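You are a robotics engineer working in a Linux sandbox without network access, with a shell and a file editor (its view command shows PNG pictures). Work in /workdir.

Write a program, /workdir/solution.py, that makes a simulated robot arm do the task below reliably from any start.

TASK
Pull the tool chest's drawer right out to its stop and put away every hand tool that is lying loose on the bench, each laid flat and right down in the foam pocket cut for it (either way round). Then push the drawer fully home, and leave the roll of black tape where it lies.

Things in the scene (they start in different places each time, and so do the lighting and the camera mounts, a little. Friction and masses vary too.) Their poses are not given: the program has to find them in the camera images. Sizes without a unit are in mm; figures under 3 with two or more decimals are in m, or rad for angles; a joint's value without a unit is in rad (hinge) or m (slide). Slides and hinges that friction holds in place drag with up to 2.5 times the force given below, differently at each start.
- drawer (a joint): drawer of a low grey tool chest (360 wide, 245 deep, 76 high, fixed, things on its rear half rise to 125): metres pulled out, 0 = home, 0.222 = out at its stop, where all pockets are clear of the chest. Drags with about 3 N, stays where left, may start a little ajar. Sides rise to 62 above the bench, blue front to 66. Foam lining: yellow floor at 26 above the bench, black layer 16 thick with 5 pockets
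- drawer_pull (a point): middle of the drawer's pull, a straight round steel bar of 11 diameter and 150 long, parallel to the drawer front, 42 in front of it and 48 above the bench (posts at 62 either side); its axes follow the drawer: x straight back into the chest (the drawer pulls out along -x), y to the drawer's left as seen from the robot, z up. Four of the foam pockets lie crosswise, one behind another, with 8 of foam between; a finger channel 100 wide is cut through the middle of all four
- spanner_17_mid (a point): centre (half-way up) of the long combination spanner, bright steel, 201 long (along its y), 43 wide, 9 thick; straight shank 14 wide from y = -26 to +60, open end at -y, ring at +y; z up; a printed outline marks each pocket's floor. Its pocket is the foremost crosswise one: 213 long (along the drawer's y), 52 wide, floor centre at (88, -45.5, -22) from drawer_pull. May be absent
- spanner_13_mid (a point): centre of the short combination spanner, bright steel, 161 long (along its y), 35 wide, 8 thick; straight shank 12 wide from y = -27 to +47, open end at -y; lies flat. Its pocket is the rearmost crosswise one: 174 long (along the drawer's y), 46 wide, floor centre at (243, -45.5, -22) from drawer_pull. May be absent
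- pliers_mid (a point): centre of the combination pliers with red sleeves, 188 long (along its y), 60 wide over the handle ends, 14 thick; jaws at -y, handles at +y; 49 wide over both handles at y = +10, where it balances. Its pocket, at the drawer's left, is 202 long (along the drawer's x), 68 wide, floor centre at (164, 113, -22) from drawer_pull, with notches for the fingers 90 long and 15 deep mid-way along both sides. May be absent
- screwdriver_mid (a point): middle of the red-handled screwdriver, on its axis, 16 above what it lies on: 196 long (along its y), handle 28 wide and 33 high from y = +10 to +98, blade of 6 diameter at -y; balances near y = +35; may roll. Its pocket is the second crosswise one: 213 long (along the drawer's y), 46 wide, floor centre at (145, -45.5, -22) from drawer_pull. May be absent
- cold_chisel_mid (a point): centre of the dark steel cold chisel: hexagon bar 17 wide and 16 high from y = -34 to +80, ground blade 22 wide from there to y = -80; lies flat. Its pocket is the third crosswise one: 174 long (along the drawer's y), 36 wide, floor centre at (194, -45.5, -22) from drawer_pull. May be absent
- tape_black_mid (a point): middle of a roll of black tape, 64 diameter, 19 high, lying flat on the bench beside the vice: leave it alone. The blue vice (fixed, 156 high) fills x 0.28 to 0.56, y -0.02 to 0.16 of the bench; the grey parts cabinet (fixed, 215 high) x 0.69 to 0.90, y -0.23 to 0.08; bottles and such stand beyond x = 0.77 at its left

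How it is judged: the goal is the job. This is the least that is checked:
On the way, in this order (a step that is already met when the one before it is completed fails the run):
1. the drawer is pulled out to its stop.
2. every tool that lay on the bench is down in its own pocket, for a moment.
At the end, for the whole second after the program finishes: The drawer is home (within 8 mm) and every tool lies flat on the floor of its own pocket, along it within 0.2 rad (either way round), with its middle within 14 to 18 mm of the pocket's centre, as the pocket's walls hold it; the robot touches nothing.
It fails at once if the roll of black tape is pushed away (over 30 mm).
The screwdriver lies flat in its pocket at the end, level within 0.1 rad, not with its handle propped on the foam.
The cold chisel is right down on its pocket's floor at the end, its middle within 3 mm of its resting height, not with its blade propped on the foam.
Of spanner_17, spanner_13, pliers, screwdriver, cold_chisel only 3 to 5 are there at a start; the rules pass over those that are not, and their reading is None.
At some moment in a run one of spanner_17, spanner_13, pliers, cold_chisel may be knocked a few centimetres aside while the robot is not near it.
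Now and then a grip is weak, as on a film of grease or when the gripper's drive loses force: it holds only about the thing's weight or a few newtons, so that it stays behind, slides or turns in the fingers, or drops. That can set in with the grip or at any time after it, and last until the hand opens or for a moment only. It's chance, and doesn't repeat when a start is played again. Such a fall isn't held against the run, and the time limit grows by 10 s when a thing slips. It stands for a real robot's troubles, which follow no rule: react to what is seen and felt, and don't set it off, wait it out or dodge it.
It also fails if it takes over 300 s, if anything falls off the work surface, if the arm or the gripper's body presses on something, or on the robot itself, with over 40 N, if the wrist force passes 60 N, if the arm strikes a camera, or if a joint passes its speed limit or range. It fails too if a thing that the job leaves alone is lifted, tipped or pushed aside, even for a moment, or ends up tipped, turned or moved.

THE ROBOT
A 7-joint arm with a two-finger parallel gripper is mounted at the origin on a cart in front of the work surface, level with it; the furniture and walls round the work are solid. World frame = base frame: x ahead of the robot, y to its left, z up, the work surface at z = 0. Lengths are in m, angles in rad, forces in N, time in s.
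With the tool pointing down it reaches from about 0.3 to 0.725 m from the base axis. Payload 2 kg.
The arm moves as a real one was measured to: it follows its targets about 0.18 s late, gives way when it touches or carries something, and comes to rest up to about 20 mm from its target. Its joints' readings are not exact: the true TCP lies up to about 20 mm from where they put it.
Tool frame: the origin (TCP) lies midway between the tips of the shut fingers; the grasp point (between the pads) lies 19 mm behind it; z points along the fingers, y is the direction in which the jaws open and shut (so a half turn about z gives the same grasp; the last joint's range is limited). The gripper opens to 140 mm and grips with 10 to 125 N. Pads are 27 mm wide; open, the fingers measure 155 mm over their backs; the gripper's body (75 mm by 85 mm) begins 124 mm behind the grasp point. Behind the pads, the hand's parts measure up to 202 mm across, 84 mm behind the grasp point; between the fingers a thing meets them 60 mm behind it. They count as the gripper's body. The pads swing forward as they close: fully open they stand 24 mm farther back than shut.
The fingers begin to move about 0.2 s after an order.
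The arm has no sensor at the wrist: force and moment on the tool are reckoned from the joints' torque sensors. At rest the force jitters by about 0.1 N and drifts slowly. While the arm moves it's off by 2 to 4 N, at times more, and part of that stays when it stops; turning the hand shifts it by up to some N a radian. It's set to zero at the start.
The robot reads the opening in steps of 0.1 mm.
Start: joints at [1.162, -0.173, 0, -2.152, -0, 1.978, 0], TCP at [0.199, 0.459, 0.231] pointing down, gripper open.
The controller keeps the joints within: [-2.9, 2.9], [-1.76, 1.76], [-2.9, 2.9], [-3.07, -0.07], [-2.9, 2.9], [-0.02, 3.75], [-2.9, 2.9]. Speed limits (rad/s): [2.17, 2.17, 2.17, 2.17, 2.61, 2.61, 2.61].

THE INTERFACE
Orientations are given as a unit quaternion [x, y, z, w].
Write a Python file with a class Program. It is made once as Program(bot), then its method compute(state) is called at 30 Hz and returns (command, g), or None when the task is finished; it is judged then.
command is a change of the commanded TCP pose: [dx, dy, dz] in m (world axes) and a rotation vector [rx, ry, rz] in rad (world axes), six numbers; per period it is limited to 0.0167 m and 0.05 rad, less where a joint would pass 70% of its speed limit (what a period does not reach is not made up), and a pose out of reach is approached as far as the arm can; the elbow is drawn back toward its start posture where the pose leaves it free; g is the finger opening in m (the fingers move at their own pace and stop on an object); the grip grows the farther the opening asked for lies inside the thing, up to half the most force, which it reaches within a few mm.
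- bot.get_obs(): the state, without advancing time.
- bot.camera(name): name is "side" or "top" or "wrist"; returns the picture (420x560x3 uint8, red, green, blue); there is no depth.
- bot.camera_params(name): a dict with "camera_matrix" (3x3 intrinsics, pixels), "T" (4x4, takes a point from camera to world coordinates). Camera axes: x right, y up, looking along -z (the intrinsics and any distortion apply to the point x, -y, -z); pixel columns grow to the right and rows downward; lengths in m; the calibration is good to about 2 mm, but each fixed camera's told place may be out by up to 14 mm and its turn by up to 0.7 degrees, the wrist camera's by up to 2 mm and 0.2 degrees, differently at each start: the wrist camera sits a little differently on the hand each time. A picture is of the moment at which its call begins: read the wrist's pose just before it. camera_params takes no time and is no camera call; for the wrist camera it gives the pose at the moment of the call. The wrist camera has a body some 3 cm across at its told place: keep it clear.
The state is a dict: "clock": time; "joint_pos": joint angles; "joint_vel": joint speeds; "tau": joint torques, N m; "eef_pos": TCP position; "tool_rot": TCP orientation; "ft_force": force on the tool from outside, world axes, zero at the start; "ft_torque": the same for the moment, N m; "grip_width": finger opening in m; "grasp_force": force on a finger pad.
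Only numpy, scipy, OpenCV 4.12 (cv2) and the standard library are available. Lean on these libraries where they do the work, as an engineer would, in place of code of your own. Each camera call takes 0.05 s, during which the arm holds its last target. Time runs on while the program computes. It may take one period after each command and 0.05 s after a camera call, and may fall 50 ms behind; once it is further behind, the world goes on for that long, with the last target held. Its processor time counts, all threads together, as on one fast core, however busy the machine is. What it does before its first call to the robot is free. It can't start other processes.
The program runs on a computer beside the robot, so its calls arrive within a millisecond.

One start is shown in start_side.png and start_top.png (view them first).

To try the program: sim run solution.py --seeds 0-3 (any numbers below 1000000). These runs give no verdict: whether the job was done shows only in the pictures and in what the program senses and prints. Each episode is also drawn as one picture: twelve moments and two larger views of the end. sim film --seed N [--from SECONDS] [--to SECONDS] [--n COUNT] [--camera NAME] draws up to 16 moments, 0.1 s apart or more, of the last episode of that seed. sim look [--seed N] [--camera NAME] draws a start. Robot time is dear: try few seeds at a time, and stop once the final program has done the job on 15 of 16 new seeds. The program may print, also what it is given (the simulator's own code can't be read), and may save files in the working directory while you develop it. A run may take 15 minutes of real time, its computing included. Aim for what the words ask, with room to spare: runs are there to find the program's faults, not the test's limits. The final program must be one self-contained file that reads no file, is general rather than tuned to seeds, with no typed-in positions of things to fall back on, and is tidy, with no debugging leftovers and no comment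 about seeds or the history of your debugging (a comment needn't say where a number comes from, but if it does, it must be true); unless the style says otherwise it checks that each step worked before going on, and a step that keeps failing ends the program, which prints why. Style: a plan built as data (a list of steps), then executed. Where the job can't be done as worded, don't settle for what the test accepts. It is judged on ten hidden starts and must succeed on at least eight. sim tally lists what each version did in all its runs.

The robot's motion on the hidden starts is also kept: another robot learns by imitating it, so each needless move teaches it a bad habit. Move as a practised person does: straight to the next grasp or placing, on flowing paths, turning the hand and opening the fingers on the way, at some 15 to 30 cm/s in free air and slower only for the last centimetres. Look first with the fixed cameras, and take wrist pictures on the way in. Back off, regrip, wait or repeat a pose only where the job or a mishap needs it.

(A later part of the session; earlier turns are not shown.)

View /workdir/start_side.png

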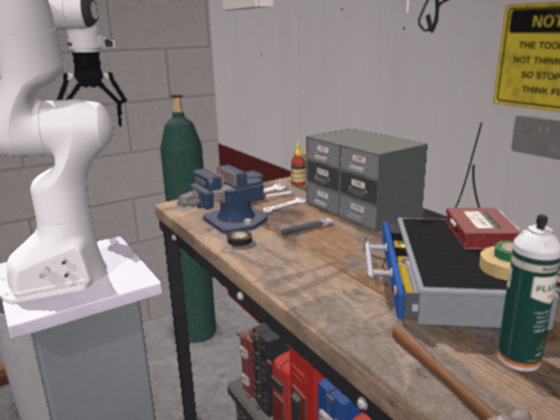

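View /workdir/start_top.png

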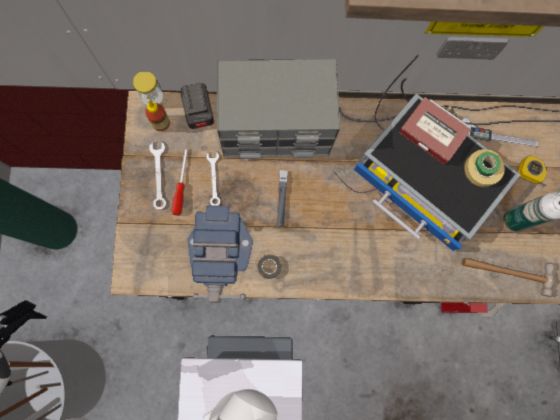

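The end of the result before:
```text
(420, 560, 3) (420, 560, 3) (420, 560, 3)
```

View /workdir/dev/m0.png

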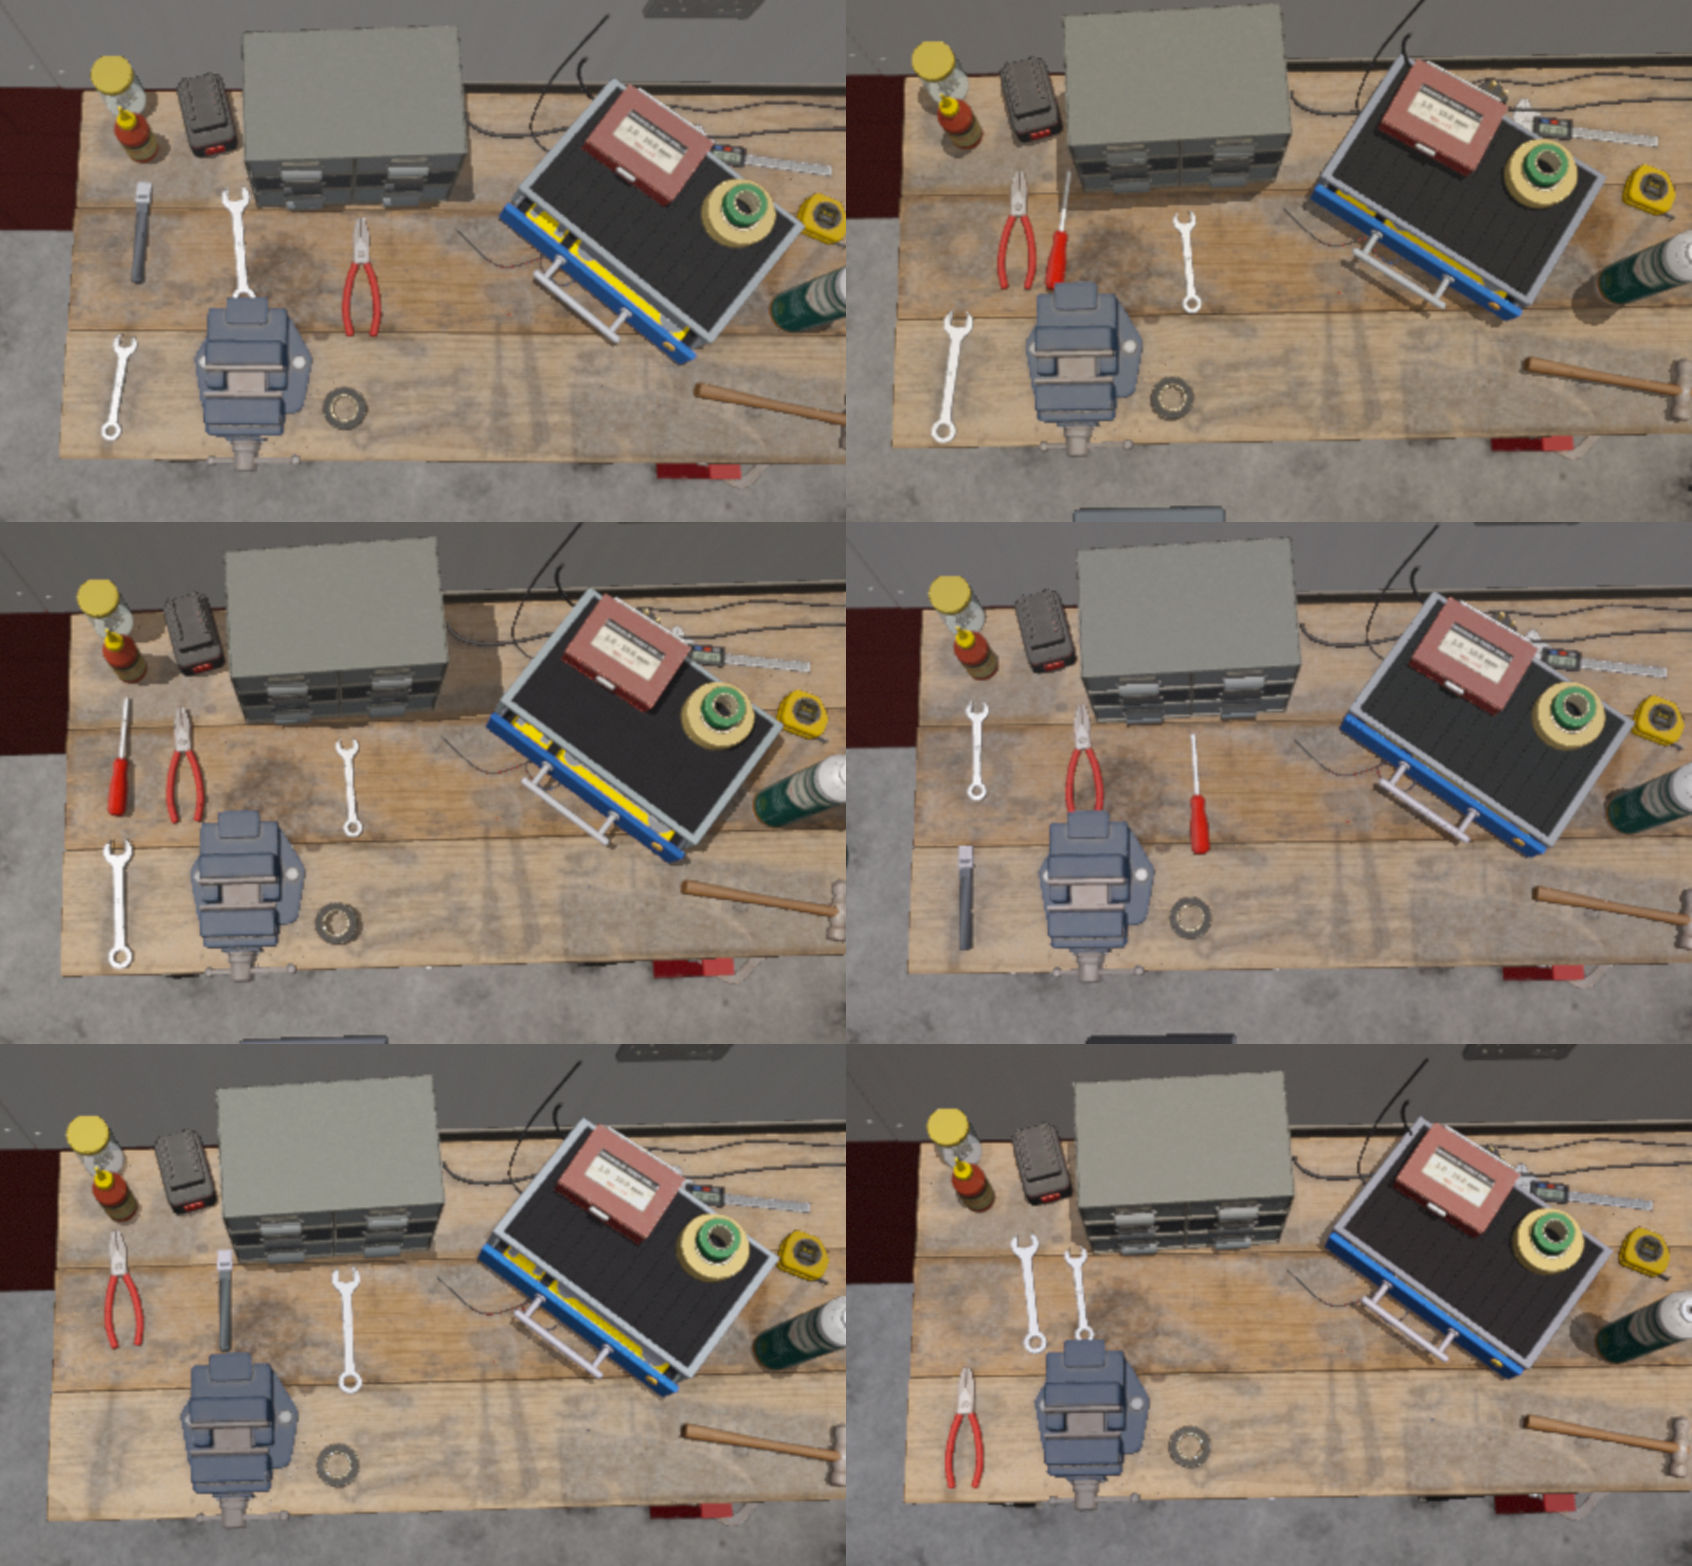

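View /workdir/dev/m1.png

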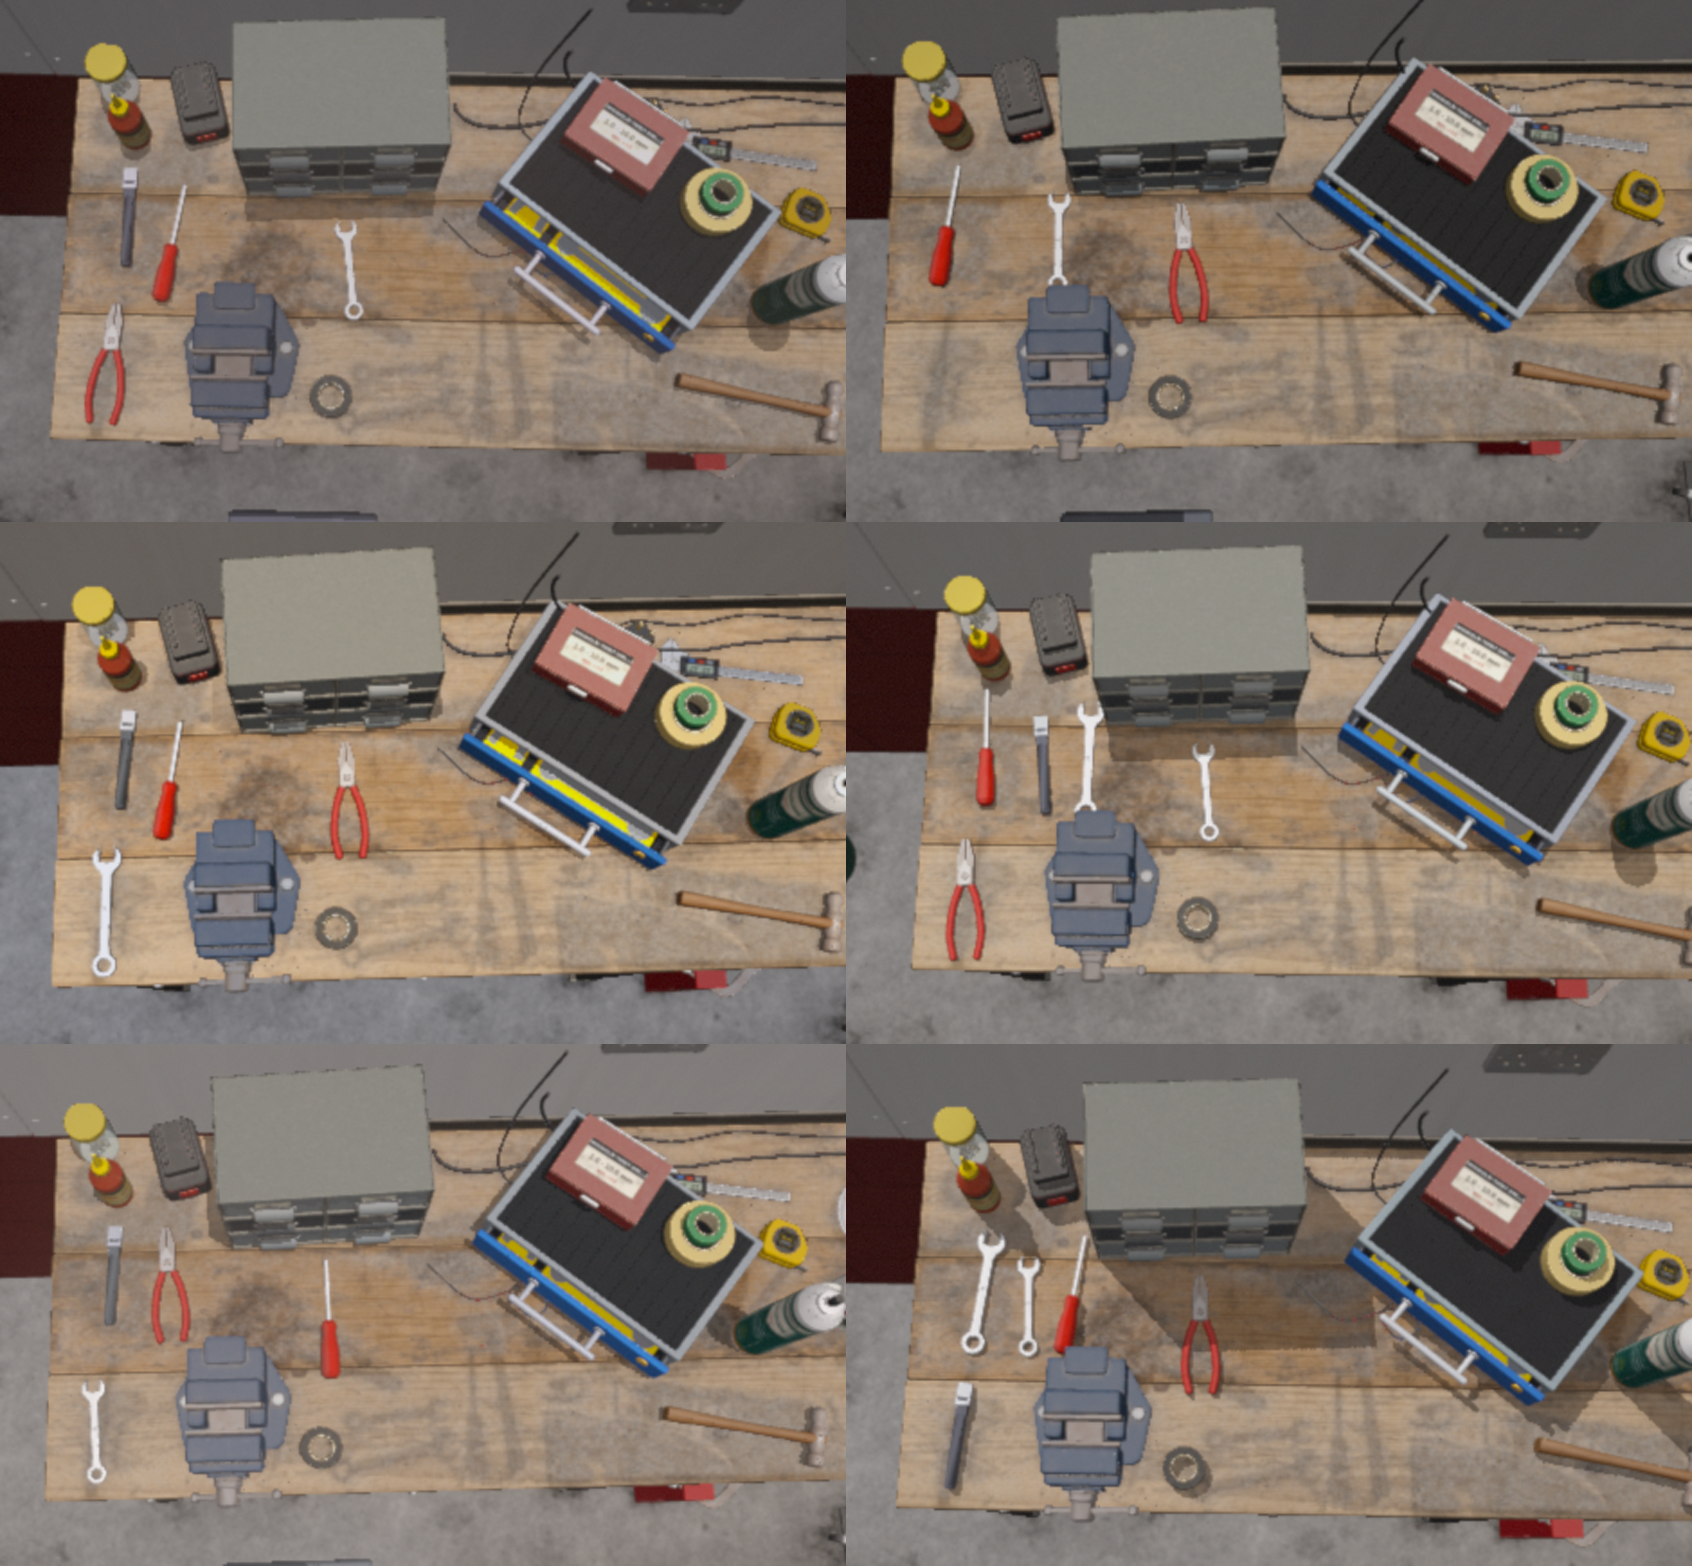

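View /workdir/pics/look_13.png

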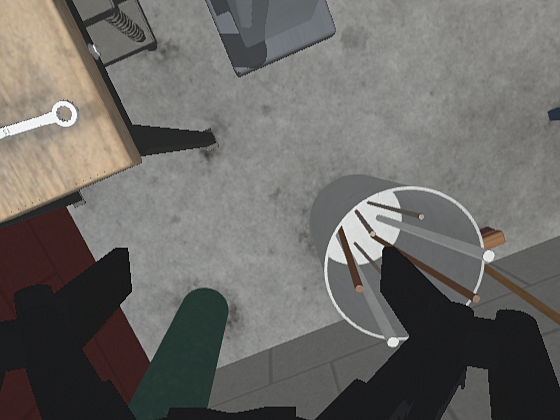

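```bash
cd /workdir; cat > dev/p0.py <<'E'
import numpy as np, pickle, time, os
class Program:
    def __init__(s,bot):
        s.bot=bot
    def compute(s,st):
        d={'st':st}
        for c in ('top','side','wrist'):
            d[c]=(s.bot.camera(c),s.bot.camera_params(c))
        np.set_printoptions(precision=4,suppress=True)
        print(st); print({c:d[c][1] for c in ('top','side','wrist')})
        print(os.getcwd(), os.listdir('.'))
        n=0
        while os.path.exists(f'/workdir/dev/s{n}.pkl'): n+=1
        pickle.dump(d,open(f'/workdir/dev/s{n}.pkl','wb'))
        return None
E
time sim run dev/p0.py --seeds 0-1; ls dev pics; sim tally
```

```text
seed 0: ran (1.45 s)
  peaks (forces smoothed over 0.04 s; joint_speed as a share of its limit): {'wrist_N': 0.03, 'joint_speed': 0.0}
  printed:
    {'clock': 0.0, 'joint_pos': array([ 1.162 , -0.1686,  0.    , -2.1512, -0.    ,  1.9785,  0.    ]), 'joint_vel': array([-0.0035, -0.0017, -0.0033, -0.0005,  0.0013,  0.005 ,  0.0004]), 'tau': array([ -0.0027, -26.3377,  -0.1999,  24.192 ,   0.6532,   2.6161,
            -0.0284]), 'eef_pos': array([0.1987, 0.4586, 0.229 ]), 'tool_rot': array([ 0.8359,  0.5489, -0.0017,  0.0011]), 'ft_force': array([0., 0., 0.]), 'ft_torque': array([-0.0014, -0.0009, -0.0021]), 'grasp_force': 0.0, 'grip_width': 0.139932}
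    {'top': {'camera_matrix': array([[495.6932,   0.    , 276.297 ],
           [  0.    , 495.6932, 212.6691],
           [  0.    ,   0.    ,   1.    ]]), 'T': array([[-0.0031,  0.9839, -0.1786,  0.2989],
           [-1.    , -0.0027,  0.0022, -0.0524],
           [ 0.0017,  0.1786,  0.9839,  1.3565],
           [ 0.    ,  0.    ,  0.    ,  1.    ]])}, 'side': {'camera_matrix': array([[487.8534,   0.    , 281.4331],
           [  0.    , 487.8534, 205.3457],
           [  0.    ,   0.    ,   1.    ]]), 'T': array([[ 0.8343,  0.2119, -0.5089, -0.1566],
           [-0.5505,  0.2727, -0.789 , -1.1169],
           [-0.0284,  0.9385,  0.3442,  0.5081],
           [ 0.    ,  0.    ,  0.    ,  1.    ]])}, 'wrist': {'camera_matrix': array([[378.307 ,   0.    , 274.5657],
           [  0.    , 378.307 , 215.9496],
           [  0.    ,   0.    ,   1.    ]]), 'T': array([[-0.9176, -0.3874, -0.0893,  0.159 ],
           [ 0.3976, -0.8943, -0.2052,  0.3943],
           [-0.0004, -0.2238,  0.9746,  0.4518],
           [ 0.    ,  0.    ,  0.    ,  1.    ]])}}
    /workdir ['start_side.png', 'dev', 'pics', 'start_top.png']
seed 1: ran (1.45 s)
  peaks (forces smoothed over 0.04 s; joint_speed as a share of its limit): {'wrist_N': 0.03, 'joint_speed': 0.0}
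  printed:
    {'clock': 0.0, 'joint_pos': array([ 1.162 , -0.1686,  0.    , -2.1512,  0.    ,  1.9785, -0.    ]), 'joint_vel': array([-0.003 , -0.0004,  0.0033,  0.0025,  0.0018,  0.0023,  0.0014]), 'tau': array([ -0.002 , -26.3325,  -0.1974,  24.1982,   0.6579,   2.6181,
            -0.0284]), 'eef_pos': array([0.1987, 0.4586, 0.229 ]), 'tool_rot': array([ 0.8359,  0.5489, -0.0017,  0.0011]), 'ft_force': array([0., 0., 0.]), 'ft_torque': array([ 0.0021, -0.0047,  0.0014]), 'grasp_force': 0.0, 'grip_width': 0.139932}
    {'top': {'camera_matrix': array([[495.6932,   0.    , 276.297 ],
           [  0.    , 495.6932, 212.6691],
           [  0.    ,   0.    ,   1.    ]]), 'T': array([[-0.0188,  0.9877, -0.1551,  0.2888],
           [-0.9998, -0.0188,  0.0014, -0.0601],
           [-0.0015,  0.1551,  0.9879,  1.3456],
           [ 0.    ,  0.    ,  0.    ,  1.    ]])}, 'side': {'camera_matrix': array([[487.8534,   0.    , 281.4331],
           [  0.    , 487.8534, 205.3457],
           [  0.    ,   0.    ,   1.    ]]), 'T': array([[ 0.8383,  0.2148, -0.5011, -0.1388],
           [-0.5451,  0.311 , -0.7785, -1.1128],
           [-0.0114,  0.9258,  0.3778,  0.5322],
           [ 0.    ,  0.    ,  0.    ,  1.    ]])}, 'wrist': {'camera_matrix': array([[378.307 ,   0.    , 274.5657],
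           [  0.    , 378.307 , 215.9496],
           [  0.    ,   0.    ,   1.    ]]), 'T': array([[-0.9176, -0.3874, -0.0893,  0.159 ],
           [ 0.3976, -0.8943, -0.2052,  0.3943],
           [-0.0004, -0.2238,  0.9746,  0.4518],
           [ 0.    ,  0.    ,  0.    ,  1.    ]])}}
    /workdir ['start_side.png', 'dev', 'pics', 'start_top.png']
2 run
dev:
m0.png
m1.png
p0.py
s0.pkl
s1.pkl

pics:
look_1.png
look_10.png
look_11.png
look_12.png
look_13.png
look_14.png
look_2.png
look_3.png
look_4.png
look_5.png
look_6.png
look_7.png
look_8.png
look_9.png
version 1, dev/p0.py: 2 runs, on seeds 0-1; peak wrist force 0 N, highest fall 0 mm, largest shift of a thing to be left alone 0 mm
The program as it stands hasn't run.

real	0m4.268s
user	0m0.015s
sys	0m0.017s
```

```bash
cd /workdir; cat > dev/u.py <<'E'
import numpy as np, cv2, pickle
from scipy.spatial.transform import Rotation as Rot
np.set_printoptions(precision=4,suppress=True,linewidth=160)
def proj(cp,P):
    T=cp['T'];K=cp['camera_matrix'];c=(np.asarray(P)-T[:3,3])@T[:3,:3]
    return np.stack([K[0,0]*c[...,0]/-c[...,2]+K[0,2],K[1,1]*c[...,1]/c[...,2]+K[1,2]],-1)
def back(cp,uv,z):
    T=cp['T'];K=cp['camera_matrix'];uv=np.asarray(uv,float)
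    d=np.stack([(uv[...,0]-K[0,2])/K[0,0],-(uv[...,1]-K[1,2])/K[1,1],-np.ones(uv.shape[:-1])],-1)@T[:3,:3].T
    return T[:3,3]+d*((z-T[2,3])/d[...,2])[...,None]
def rect(im,cp,z,x0,x1,y0,y1,res):
    X,Y=np.meshgrid(np.arange(x1,x0,-res),np.arange(y1,y0,-res),indexing='ij')
    uv=proj(cp,np.stack([X,Y,X*0+z],-1)).astype('f4')
    return cv2.remap(im,uv[...,0],uv[...,1],cv2.INTER_CUBIC)
def fk(q):
    a=[0,0,0,.0825,-.0825,0,.088];d=[.333,0,.316,0,.384,0,0];al=np.array([0,-1,1,1,-1,1,1])*np.pi/2
    T=np.eye(4)
    for i in range(7):
        ca,sa,c,s=np.cos(al[i]),np.sin(al[i]),np.cos(q[i]),np.sin(q[i])
        T=T@np.array([[c,-s,0,a[i]],[s*ca,c*ca,-sa,-sa*d[i]],[s*sa,c*sa,ca,ca*d[i]],[0,0,0,1]])
    return T
E
cd dev; python3 -c "
from u import *
o=[]
for n in (0,1):
  d=pickle.load(open(f's{n}.pkl','rb'))
  im,cp=d['top']; r=rect(im,cp,0,0.2,0.95,-0.85,0.45,0.001)[...,::-1].copy()
  for x in np.arange(.3,.91,.1): cv2.line(r,(0,int((.95-x)*1000)),(1300,int((.95-x)*1000)),(0,255,0),1); cv2.putText(r,f'{x:.1f}',(0,int((.95-x)*1000)),0,.5,(255,255,255))
  for y in np.arange(-.8,.41,.1): cv2.line(r,(int((.45-y)*1000),0),(int((.45-y)*1000),750),(0,255,0),1); cv2.putText(r,f'{y:.1f}',(int((.45-y)*1000),12),0,.5,(255,255,255))
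  o.append(r)
cv2.imwrite('a.png',np.vstack(o))
st=d['st'];T=fk(st['joint_pos']);print(T, T[:3,:3].T@(st['eef_pos']-T[:3,3]))
R=Rot.from_quat(st['tool_rot']).as_matrix();print(R); C=d['wrist'][1]['T'];print(R.T@C[:3,:3],R.T@(C[:3,3]-st['eef_pos']))
"
```

View /workdir/dev/a.png

```text
[[ 0.3975  0.9176 -0.0016  0.1992]
 [ 0.9176 -0.3975 -0.0038  0.4599]
 [-0.0041 -0.     -1.      0.5799]
 [ 0.      0.      0.      1.    ]] [-0.     -0.      0.3509]
[[ 0.3975  0.9176 -0.0016]
 [ 0.9176 -0.3975 -0.0038]
 [-0.0041 -0.     -1.    ]]
[[ 0.0001 -0.9737 -0.2278]
 [-1.      0.     -0.0004]
 [ 0.0004  0.2278 -0.9737]] [-0.0757 -0.0108 -0.2225]
```

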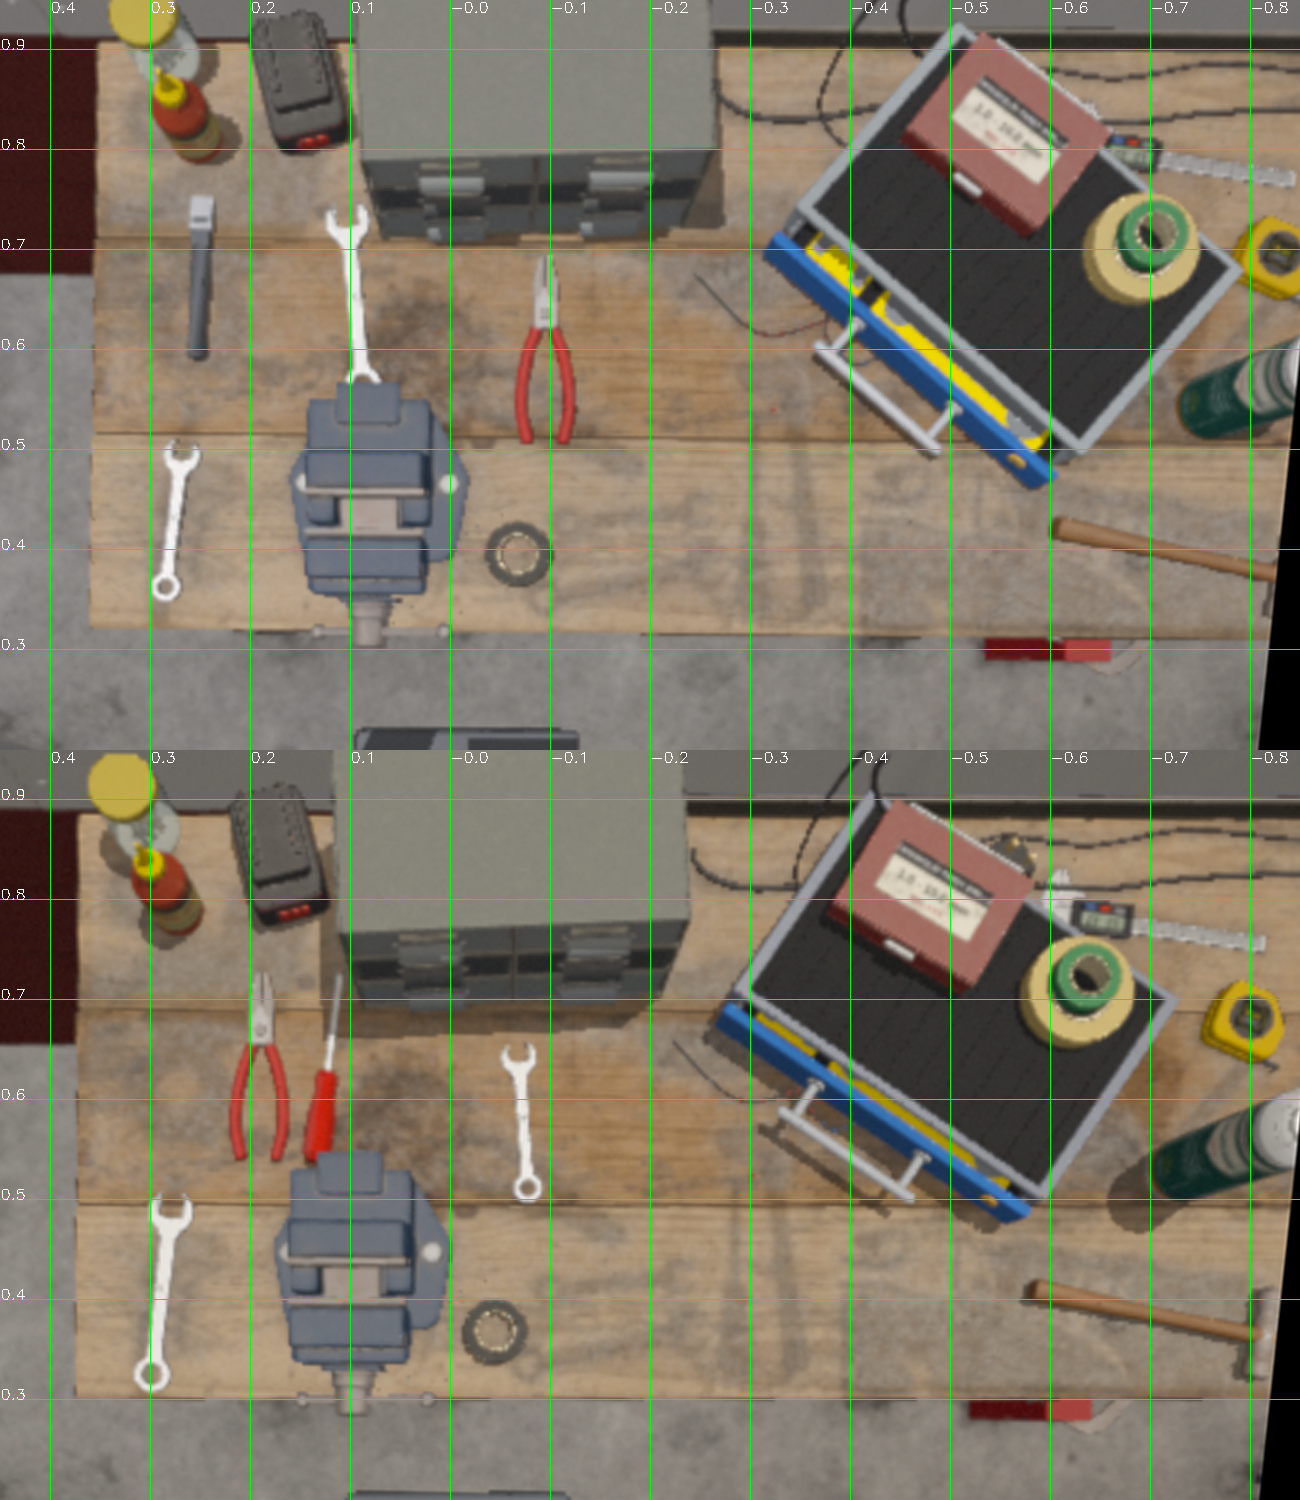

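```bash
cd /workdir; cat > dev/p1.py <<'E'
import numpy as np, pickle
from scipy.spatial.transform import Rotation as Rot
def down(yaw): return Rot.from_euler('z',yaw)*Rot.from_euler('x',np.pi)
class Program:
    def __init__(s,bot):
        s.bot=bot; s.log=[]; s.ims=[]; s.gen=None; s.g=0.14
    def snap(s,n='wrist'):
        st=s.bot.get_obs(); cp=s.bot.camera_params(n); s.ims.append((n,s.bot.camera(n),cp,st))
    def go(s,p,yaw,T,hold=0.8,g=None):
        if g is not None: s.g=g
        p0=s.p.copy();R0=s.R;rv=(down(yaw)*R0.inv()).as_rotvec();n=int(T*30)
        for i in range(1,n+1):
            u=i/n;u=u**3*(10-15*u+6*u*u)
            yield p0+(np.array(p)-p0)*u,Rot.from_rotvec(rv*u)*R0
        for i in range(int(hold*30)): yield s.p,s.R
        s.snap()
    def run(s):
        s.snap('top');s.snap('side')
        yield from s.go([.41,.285,.2],0,1.6,g=.05)
        yield from s.go([.41,.285,.10],0,1.)
        yield from s.go([.41,.285,.05],0,.8)
        yield from s.go([.42,.285,.05],0,.5)
        yield from s.go([.42,.288,.05],0,.3)
        yield from s.go([.60,.26,.2],0,1.6)
        yield from s.go([.64,.26,.08],0,1.2)
        yield from s.go([.63,.19,.08],0,1.,g=.03)
        yield from s.go([.61,.15,.2],0,1.,g=.014)
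        yield from s.go([.58,-.08,.22],0,1.6,g=.07)
        yield from s.go([.57,-.08,.08],0,1.2)
        yield from s.go([.53,-.38,.2],.95,2,g=.04)
        s.snap('top');s.snap('side')
        yield from s.go([.53,-.38,.11],.95,1)
        yield from s.go([.53,-.38,.11],-.6,1.8)
        yield from s.go([.53,-.38,.11],-2.2,1.8,g=0)
        pickle.dump((s.log,s.ims),open('/workdir/dev/e1.pkl','wb'))
    def compute(s,st):
        if s.gen is None:
            s.p=st['eef_pos'].copy();s.R=Rot.from_quat(st['tool_rot']);s.gen=s.run()
        try: p,R=next(s.gen)
        except StopIteration: return None
        c=np.r_[p-s.p,(R*s.R.inv()).as_rotvec()];s.p=p;s.R=R
        s.log.append((st,p,R.as_quat(),s.g))
        return c,s.g
E
time sim run dev/p1.py --seeds 9; cd dev; python3 -c "
from u import *
log,ims=pickle.load(open('e1.pkl','rb'))
w=[i for i in ims if i[0]=='wrist']
for n,im,cp,st in w:
  l=min(log,key=lambda l:abs(l[0]['clock']-st['clock']+.03)); print(round(st['clock'],2),l[1],(st['eef_pos']-l[1])*1000,(Rot.from_quat(st['tool_rot'])*Rot.from_quat(l[2]).inv()).as_rotvec(),st['ft_force'].round(1),st['joint_pos'].round(2))
I=[i[1][...,::-1] for i in w]
cv2.imwrite('a.png',np.vstack([np.hstack(I[j:j+3]) for j in range(0,15,3)]))
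"; python3 -c "import matplotlib"
```

View /workdir/dev/a.png

```text
seed 9: ran (32.65 s)
  peaks (forces smoothed over 0.04 s; joint_speed as a share of its limit): {'wrist_N': 1.53, 'joint_speed': 0.57}
seed 9 drawn, picture: /workdir/pics/film_3_9.png
1 run
2.5 [0.41  0.285 0.2  ] [-6.5414 -3.7468 -1.2607] [-0.005   0.0118  0.0175] [-3.3 -0.9 -3. ] [ 0.77 -0.16 -0.15 -2.22 -0.02  2.05  0.61]
4.35 [0.41  0.285 0.1  ] [-0.5943 -4.5103 -2.0925] [-0.0219  0.0056  0.0141] [-0.5 -1.2 -1.3] [ 0.7  -0.02 -0.09 -2.34 -0.02  2.3   0.61]
6.0 [0.41  0.285 0.05 ] [-1.4415 -4.6873 -1.7048] [-0.0209  0.0048  0.0113] [-1.7 -2.1 -1.5] [ 0.67  0.07 -0.06 -2.38 -0.02  2.43  0.61]
7.35 [0.42  0.285 0.05 ] [-5.8383 -6.6575  0.0482] [-0.0168  0.0003  0.0011] [-1.8 -2.  -2.3] [ 0.65  0.07 -0.05 -2.37 -0.02  2.43  0.61]
8.5 [0.42  0.288 0.05 ] [-5.474  -6.6384 -0.0628] [-0.0158 -0.0002  0.0054] [-2.2 -2.3 -2.5] [ 0.64  0.07 -0.04 -2.37 -0.02  2.43  0.61]
10.95 [0.6  0.26 0.2 ] [ 2.3425 -1.9173 -3.7382] [-0.0091 -0.0254 -0.0129] [-2.2 -1.4 -1.5] [ 0.47  0.3  -0.07 -1.64  0.    1.97  0.42]
13.0 [0.64 0.26 0.08] [-5.1932 -5.0902 -2.7012] [-0.0208  0.0014 -0.0123] [-1.5 -2.7 -0.5] [ 0.42  0.53 -0.04 -1.61  0.    2.12  0.4 ]
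14.85 [0.63 0.19 0.08] [ 3.7646 -2.2936 -5.3849] [-0.0187  0.0094 -0.0132] [-0.6 -1.8 -2.2] [ 0.33  0.47 -0.04 -1.71  0.    2.16  0.31]
16.7 [0.61 0.15 0.2 ] [ 7.794   1.8741 -1.8754] [-0.003  -0.0166 -0.0156] [-2.8 -1.8 -1.1] [ 0.28  0.25 -0.04 -1.72  0.    1.98  0.26]
19.15 [ 0.58 -0.08  0.22] [11.5453 -3.9817 -4.7024] [-0.0147 -0.0123 -0.0132] [-1.7 -1.3 -1.7] [-0.01  0.12 -0.13 -1.85  0.    1.98 -0.13]
21.2 [ 0.57 -0.08  0.08] [-2.7851 -2.1127 -2.7876] [-0.0109  0.0173 -0.0118] [-2.4 -2.3 -0.8] [-0.07  0.22 -0.07 -2.08  0.    2.28 -0.13]
24.05 [ 0.53 -0.38  0.2 ] [-1.2721 -0.3058 -4.6022] [-0.0081 -0.0061 -0.0148] [-0.7 -0.8 -1.7] [-0.54  0.3  -0.09 -1.65  0.03  1.96 -1.57]
26.0 [ 0.53 -0.38  0.11] [-2.8766  2.3855 -4.2803] [ 0.0162  0.0184 -0.0145] [-1.  -0.9 -1. ] [-0.58  0.4  -0.05 -1.73  0.03  2.1  -1.57]
28.65 [ 0.53 -0.38  0.11] [-1.2284 -0.8979 -1.8432] [0.0062 0.0128 0.0431] [-2.7 -1.3 -2.1] [-0.5   0.4  -0.14 -1.73  0.06  2.11 -0.1 ]
31.3 [ 0.53 -0.38  0.11] [-1.5972 -0.6533 -1.7529] [0.0034 0.0145 0.0872] [-3.8  1.4 -1.2] [-0.47  0.4  -0.17 -1.73  0.07  2.11  1.45]

real	0m51.430s
user	0m0.019s
sys	0m0.015s
Traceback (most recent call last):
  File "<string>", line 1, in <module>
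    import matplotlib
ModuleNotFoundError: No module named 'matplotlib'
```

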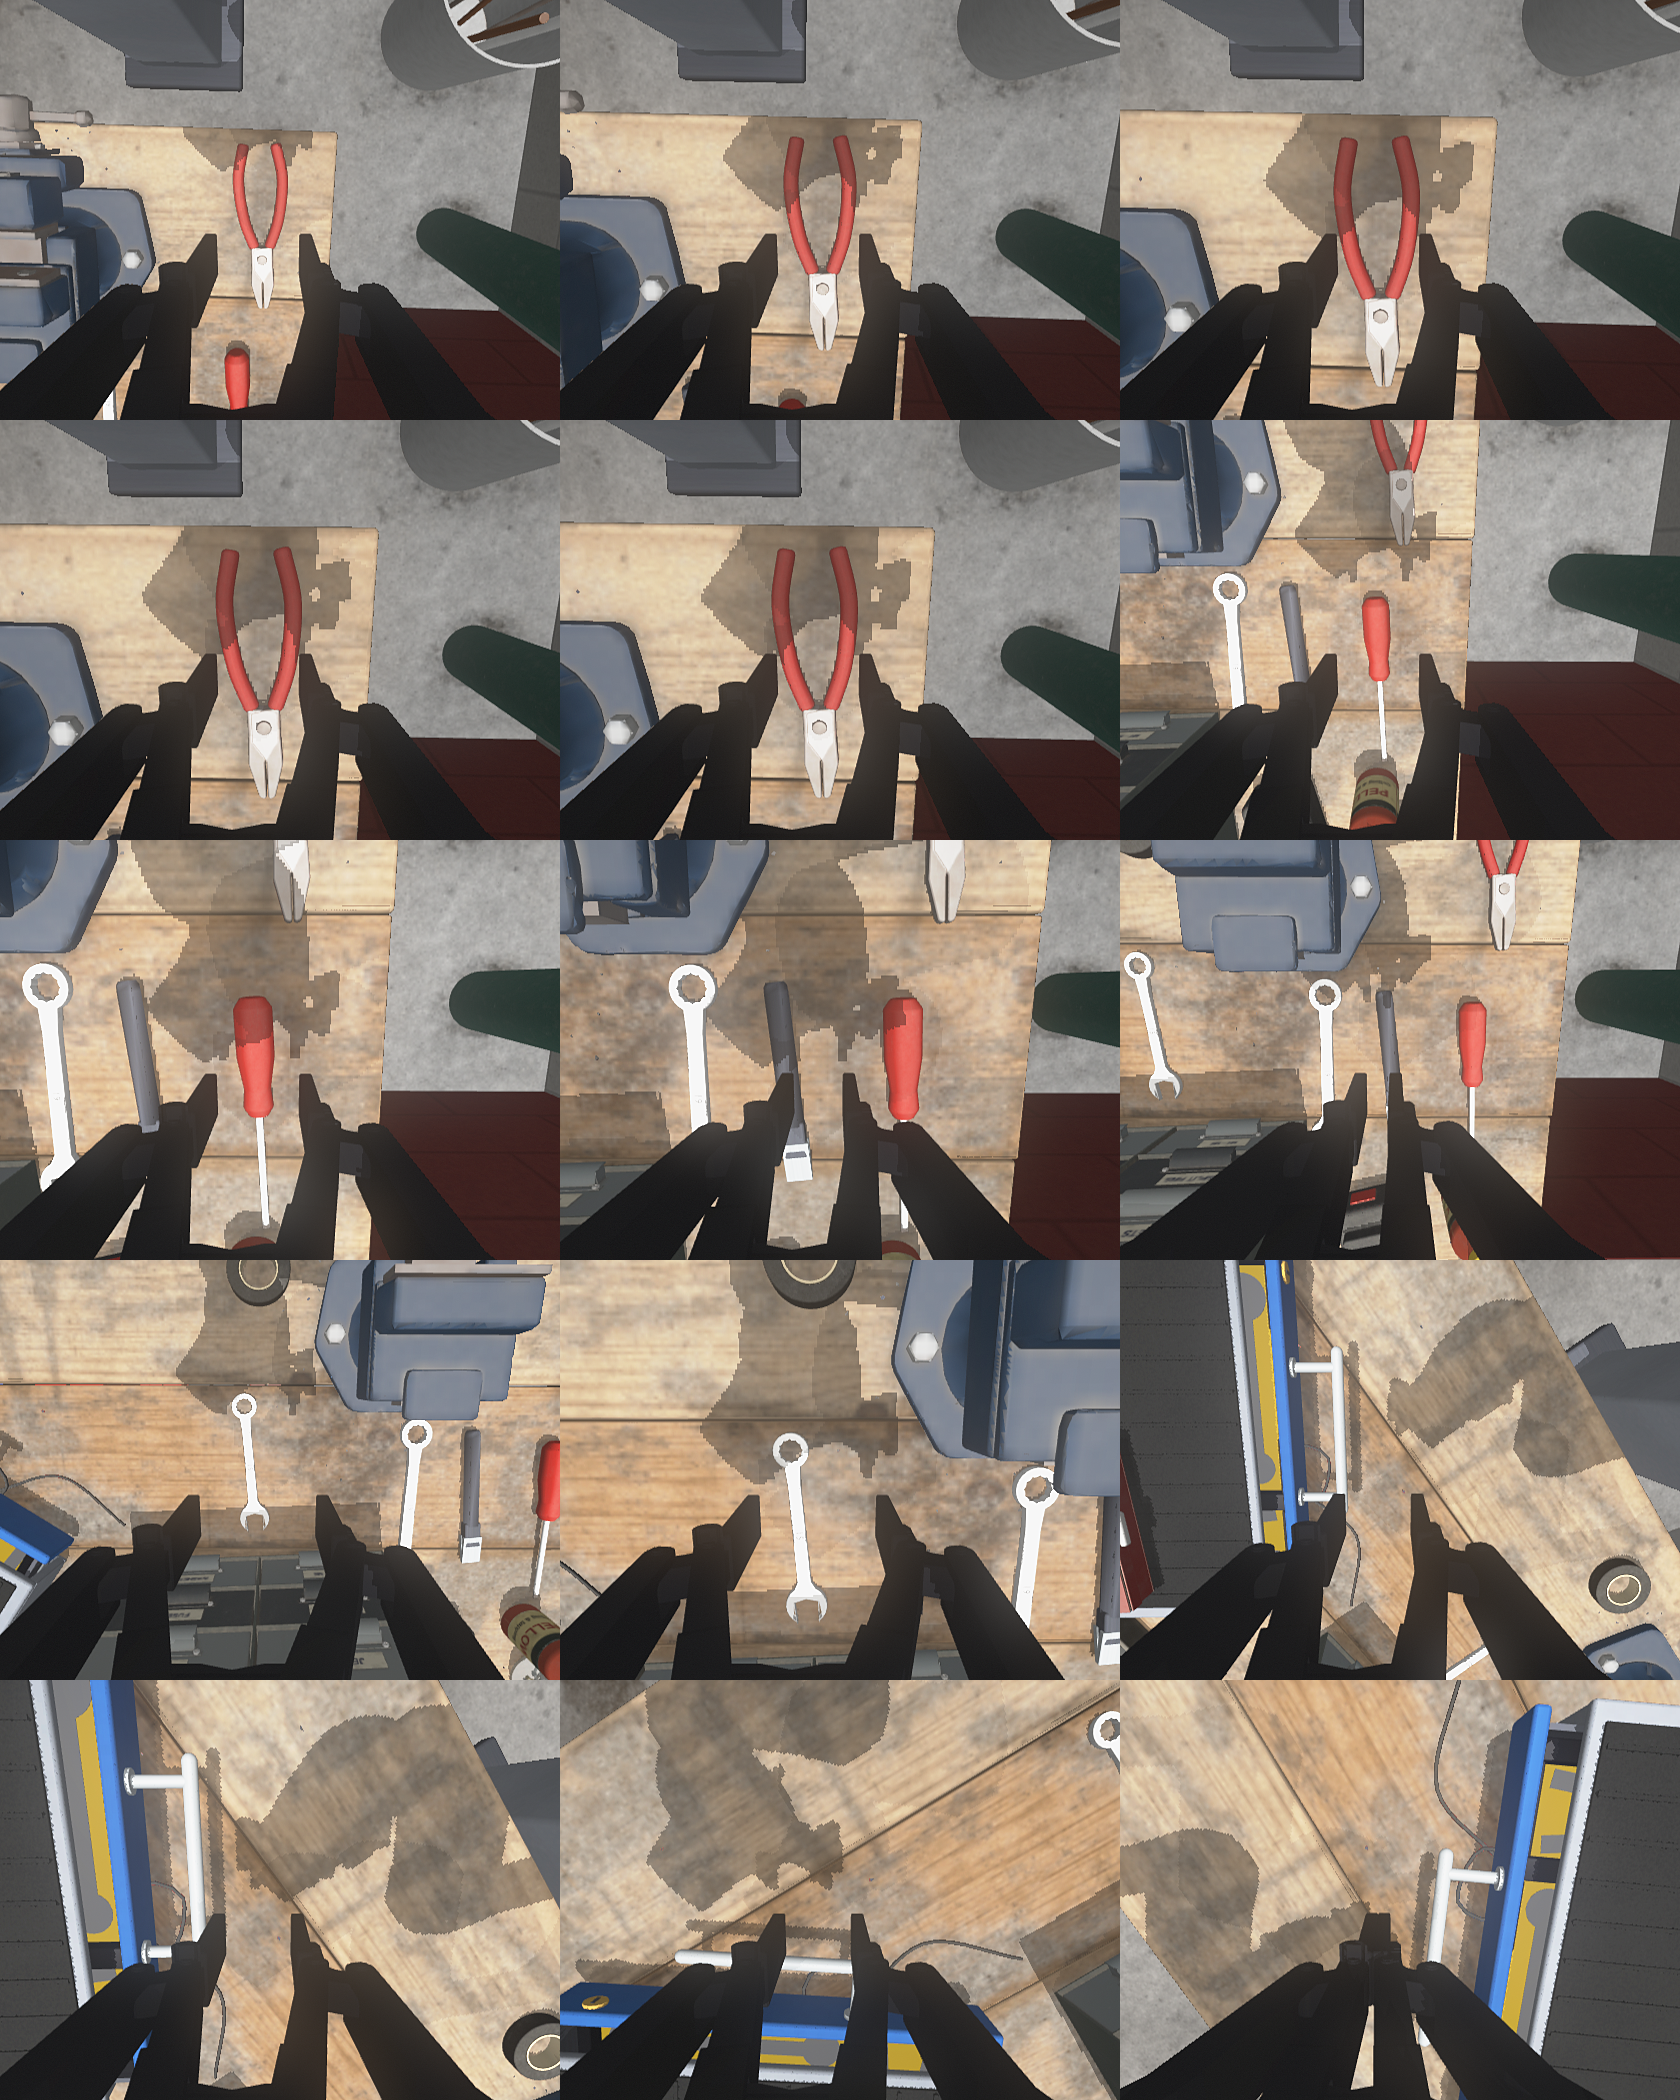

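```bash
cd /workdir/dev; cat >> u.py <<'E'
COL=[(0,0,255),(0,160,0),(255,0,0),(0,160,200),(200,0,200),(200,160,0),(0,0,0)]
def plot(t,panels,fn='a.png',W=1700,H=260,marks=()):
    out=[]
    for name,Y in panels:
        Y=np.asarray(Y,float).reshape(len(t),-1);im=np.full((H,W,3),255,'u1');lo,hi=np.nanmin(Y),np.nanmax(Y);hi+=1e-9
        fx=lambda x:(60+(np.asarray(x)-t[0])/(t[-1]-t[0])*(W-70));fy=lambda y:H-15-(np.asarray(y)-lo)/(hi-lo)*(H-30)
        s=10**np.floor(np.log10((hi-lo)/2));s*=2 if (hi-lo)/s>10 else 1
        for v in np.arange(np.ceil(lo/s)*s,hi,s): cv2.line(im,(60,int(fy(v))),(W,int(fy(v))),(220,)*3);cv2.putText(im,f'{v:.3g}' if abs(v)>1e-9 else '0',(0,int(fy(v))+4),0,.4,(0,0,0))
        for v in np.arange(np.ceil(t[0]),t[-1],1 if t[-1]-t[0]<45 else 2): cv2.line(im,(int(fx(v)),0),(int(fx(v)),H),(220,)*3);cv2.putText(im,f'{v:.0f}',(int(fx(v)),H-2),0,.4,(0,0,0))
        for k in range(Y.shape[1]): cv2.polylines(im,[(np.c_[fx(t),fy(Y[:,k])]*16).astype('i4')],False,COL[k],1,cv2.LINE_AA,4)
        cv2.putText(im,name,(70,14),0,.5,(0,0,0));out.append(im)
    cv2.imwrite(fn,np.vstack(out))
E
python3 -c "
from u import *
log,ims=pickle.load(open('e1.pkl','rb'))
t=np.array([l[0]['clock'] for l in log]);P=np.array([l[0]['eef_pos'] for l in log]);C=np.array([l[1] for l in log])
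Cd=np.stack([np.interp(t-.18,t,C[:,k]) for k in range(3)],1)
from scipy.spatial.transform import Slerp
Rd=Slerp(t,Rot.from_quat([l[2] for l in log]))(np.clip(t-.18,t[0],None))
er=(Rot.from_quat([l[0]['tool_rot'] for l in log])*Rd.inv()).as_rotvec()
plot(t,[('vel',np.gradient(C,t,axis=0)),('err',(P-Cd)*1000),('rot',er),('qd',np.clip([l[0]['joint_vel'] for l in log],-.4,.4)),('F',[l[0]['ft_force'] for l in log]),('g',[[l[3],l[0]['grip_width']] for l in log])])
"
```

View /workdir/dev/a.png

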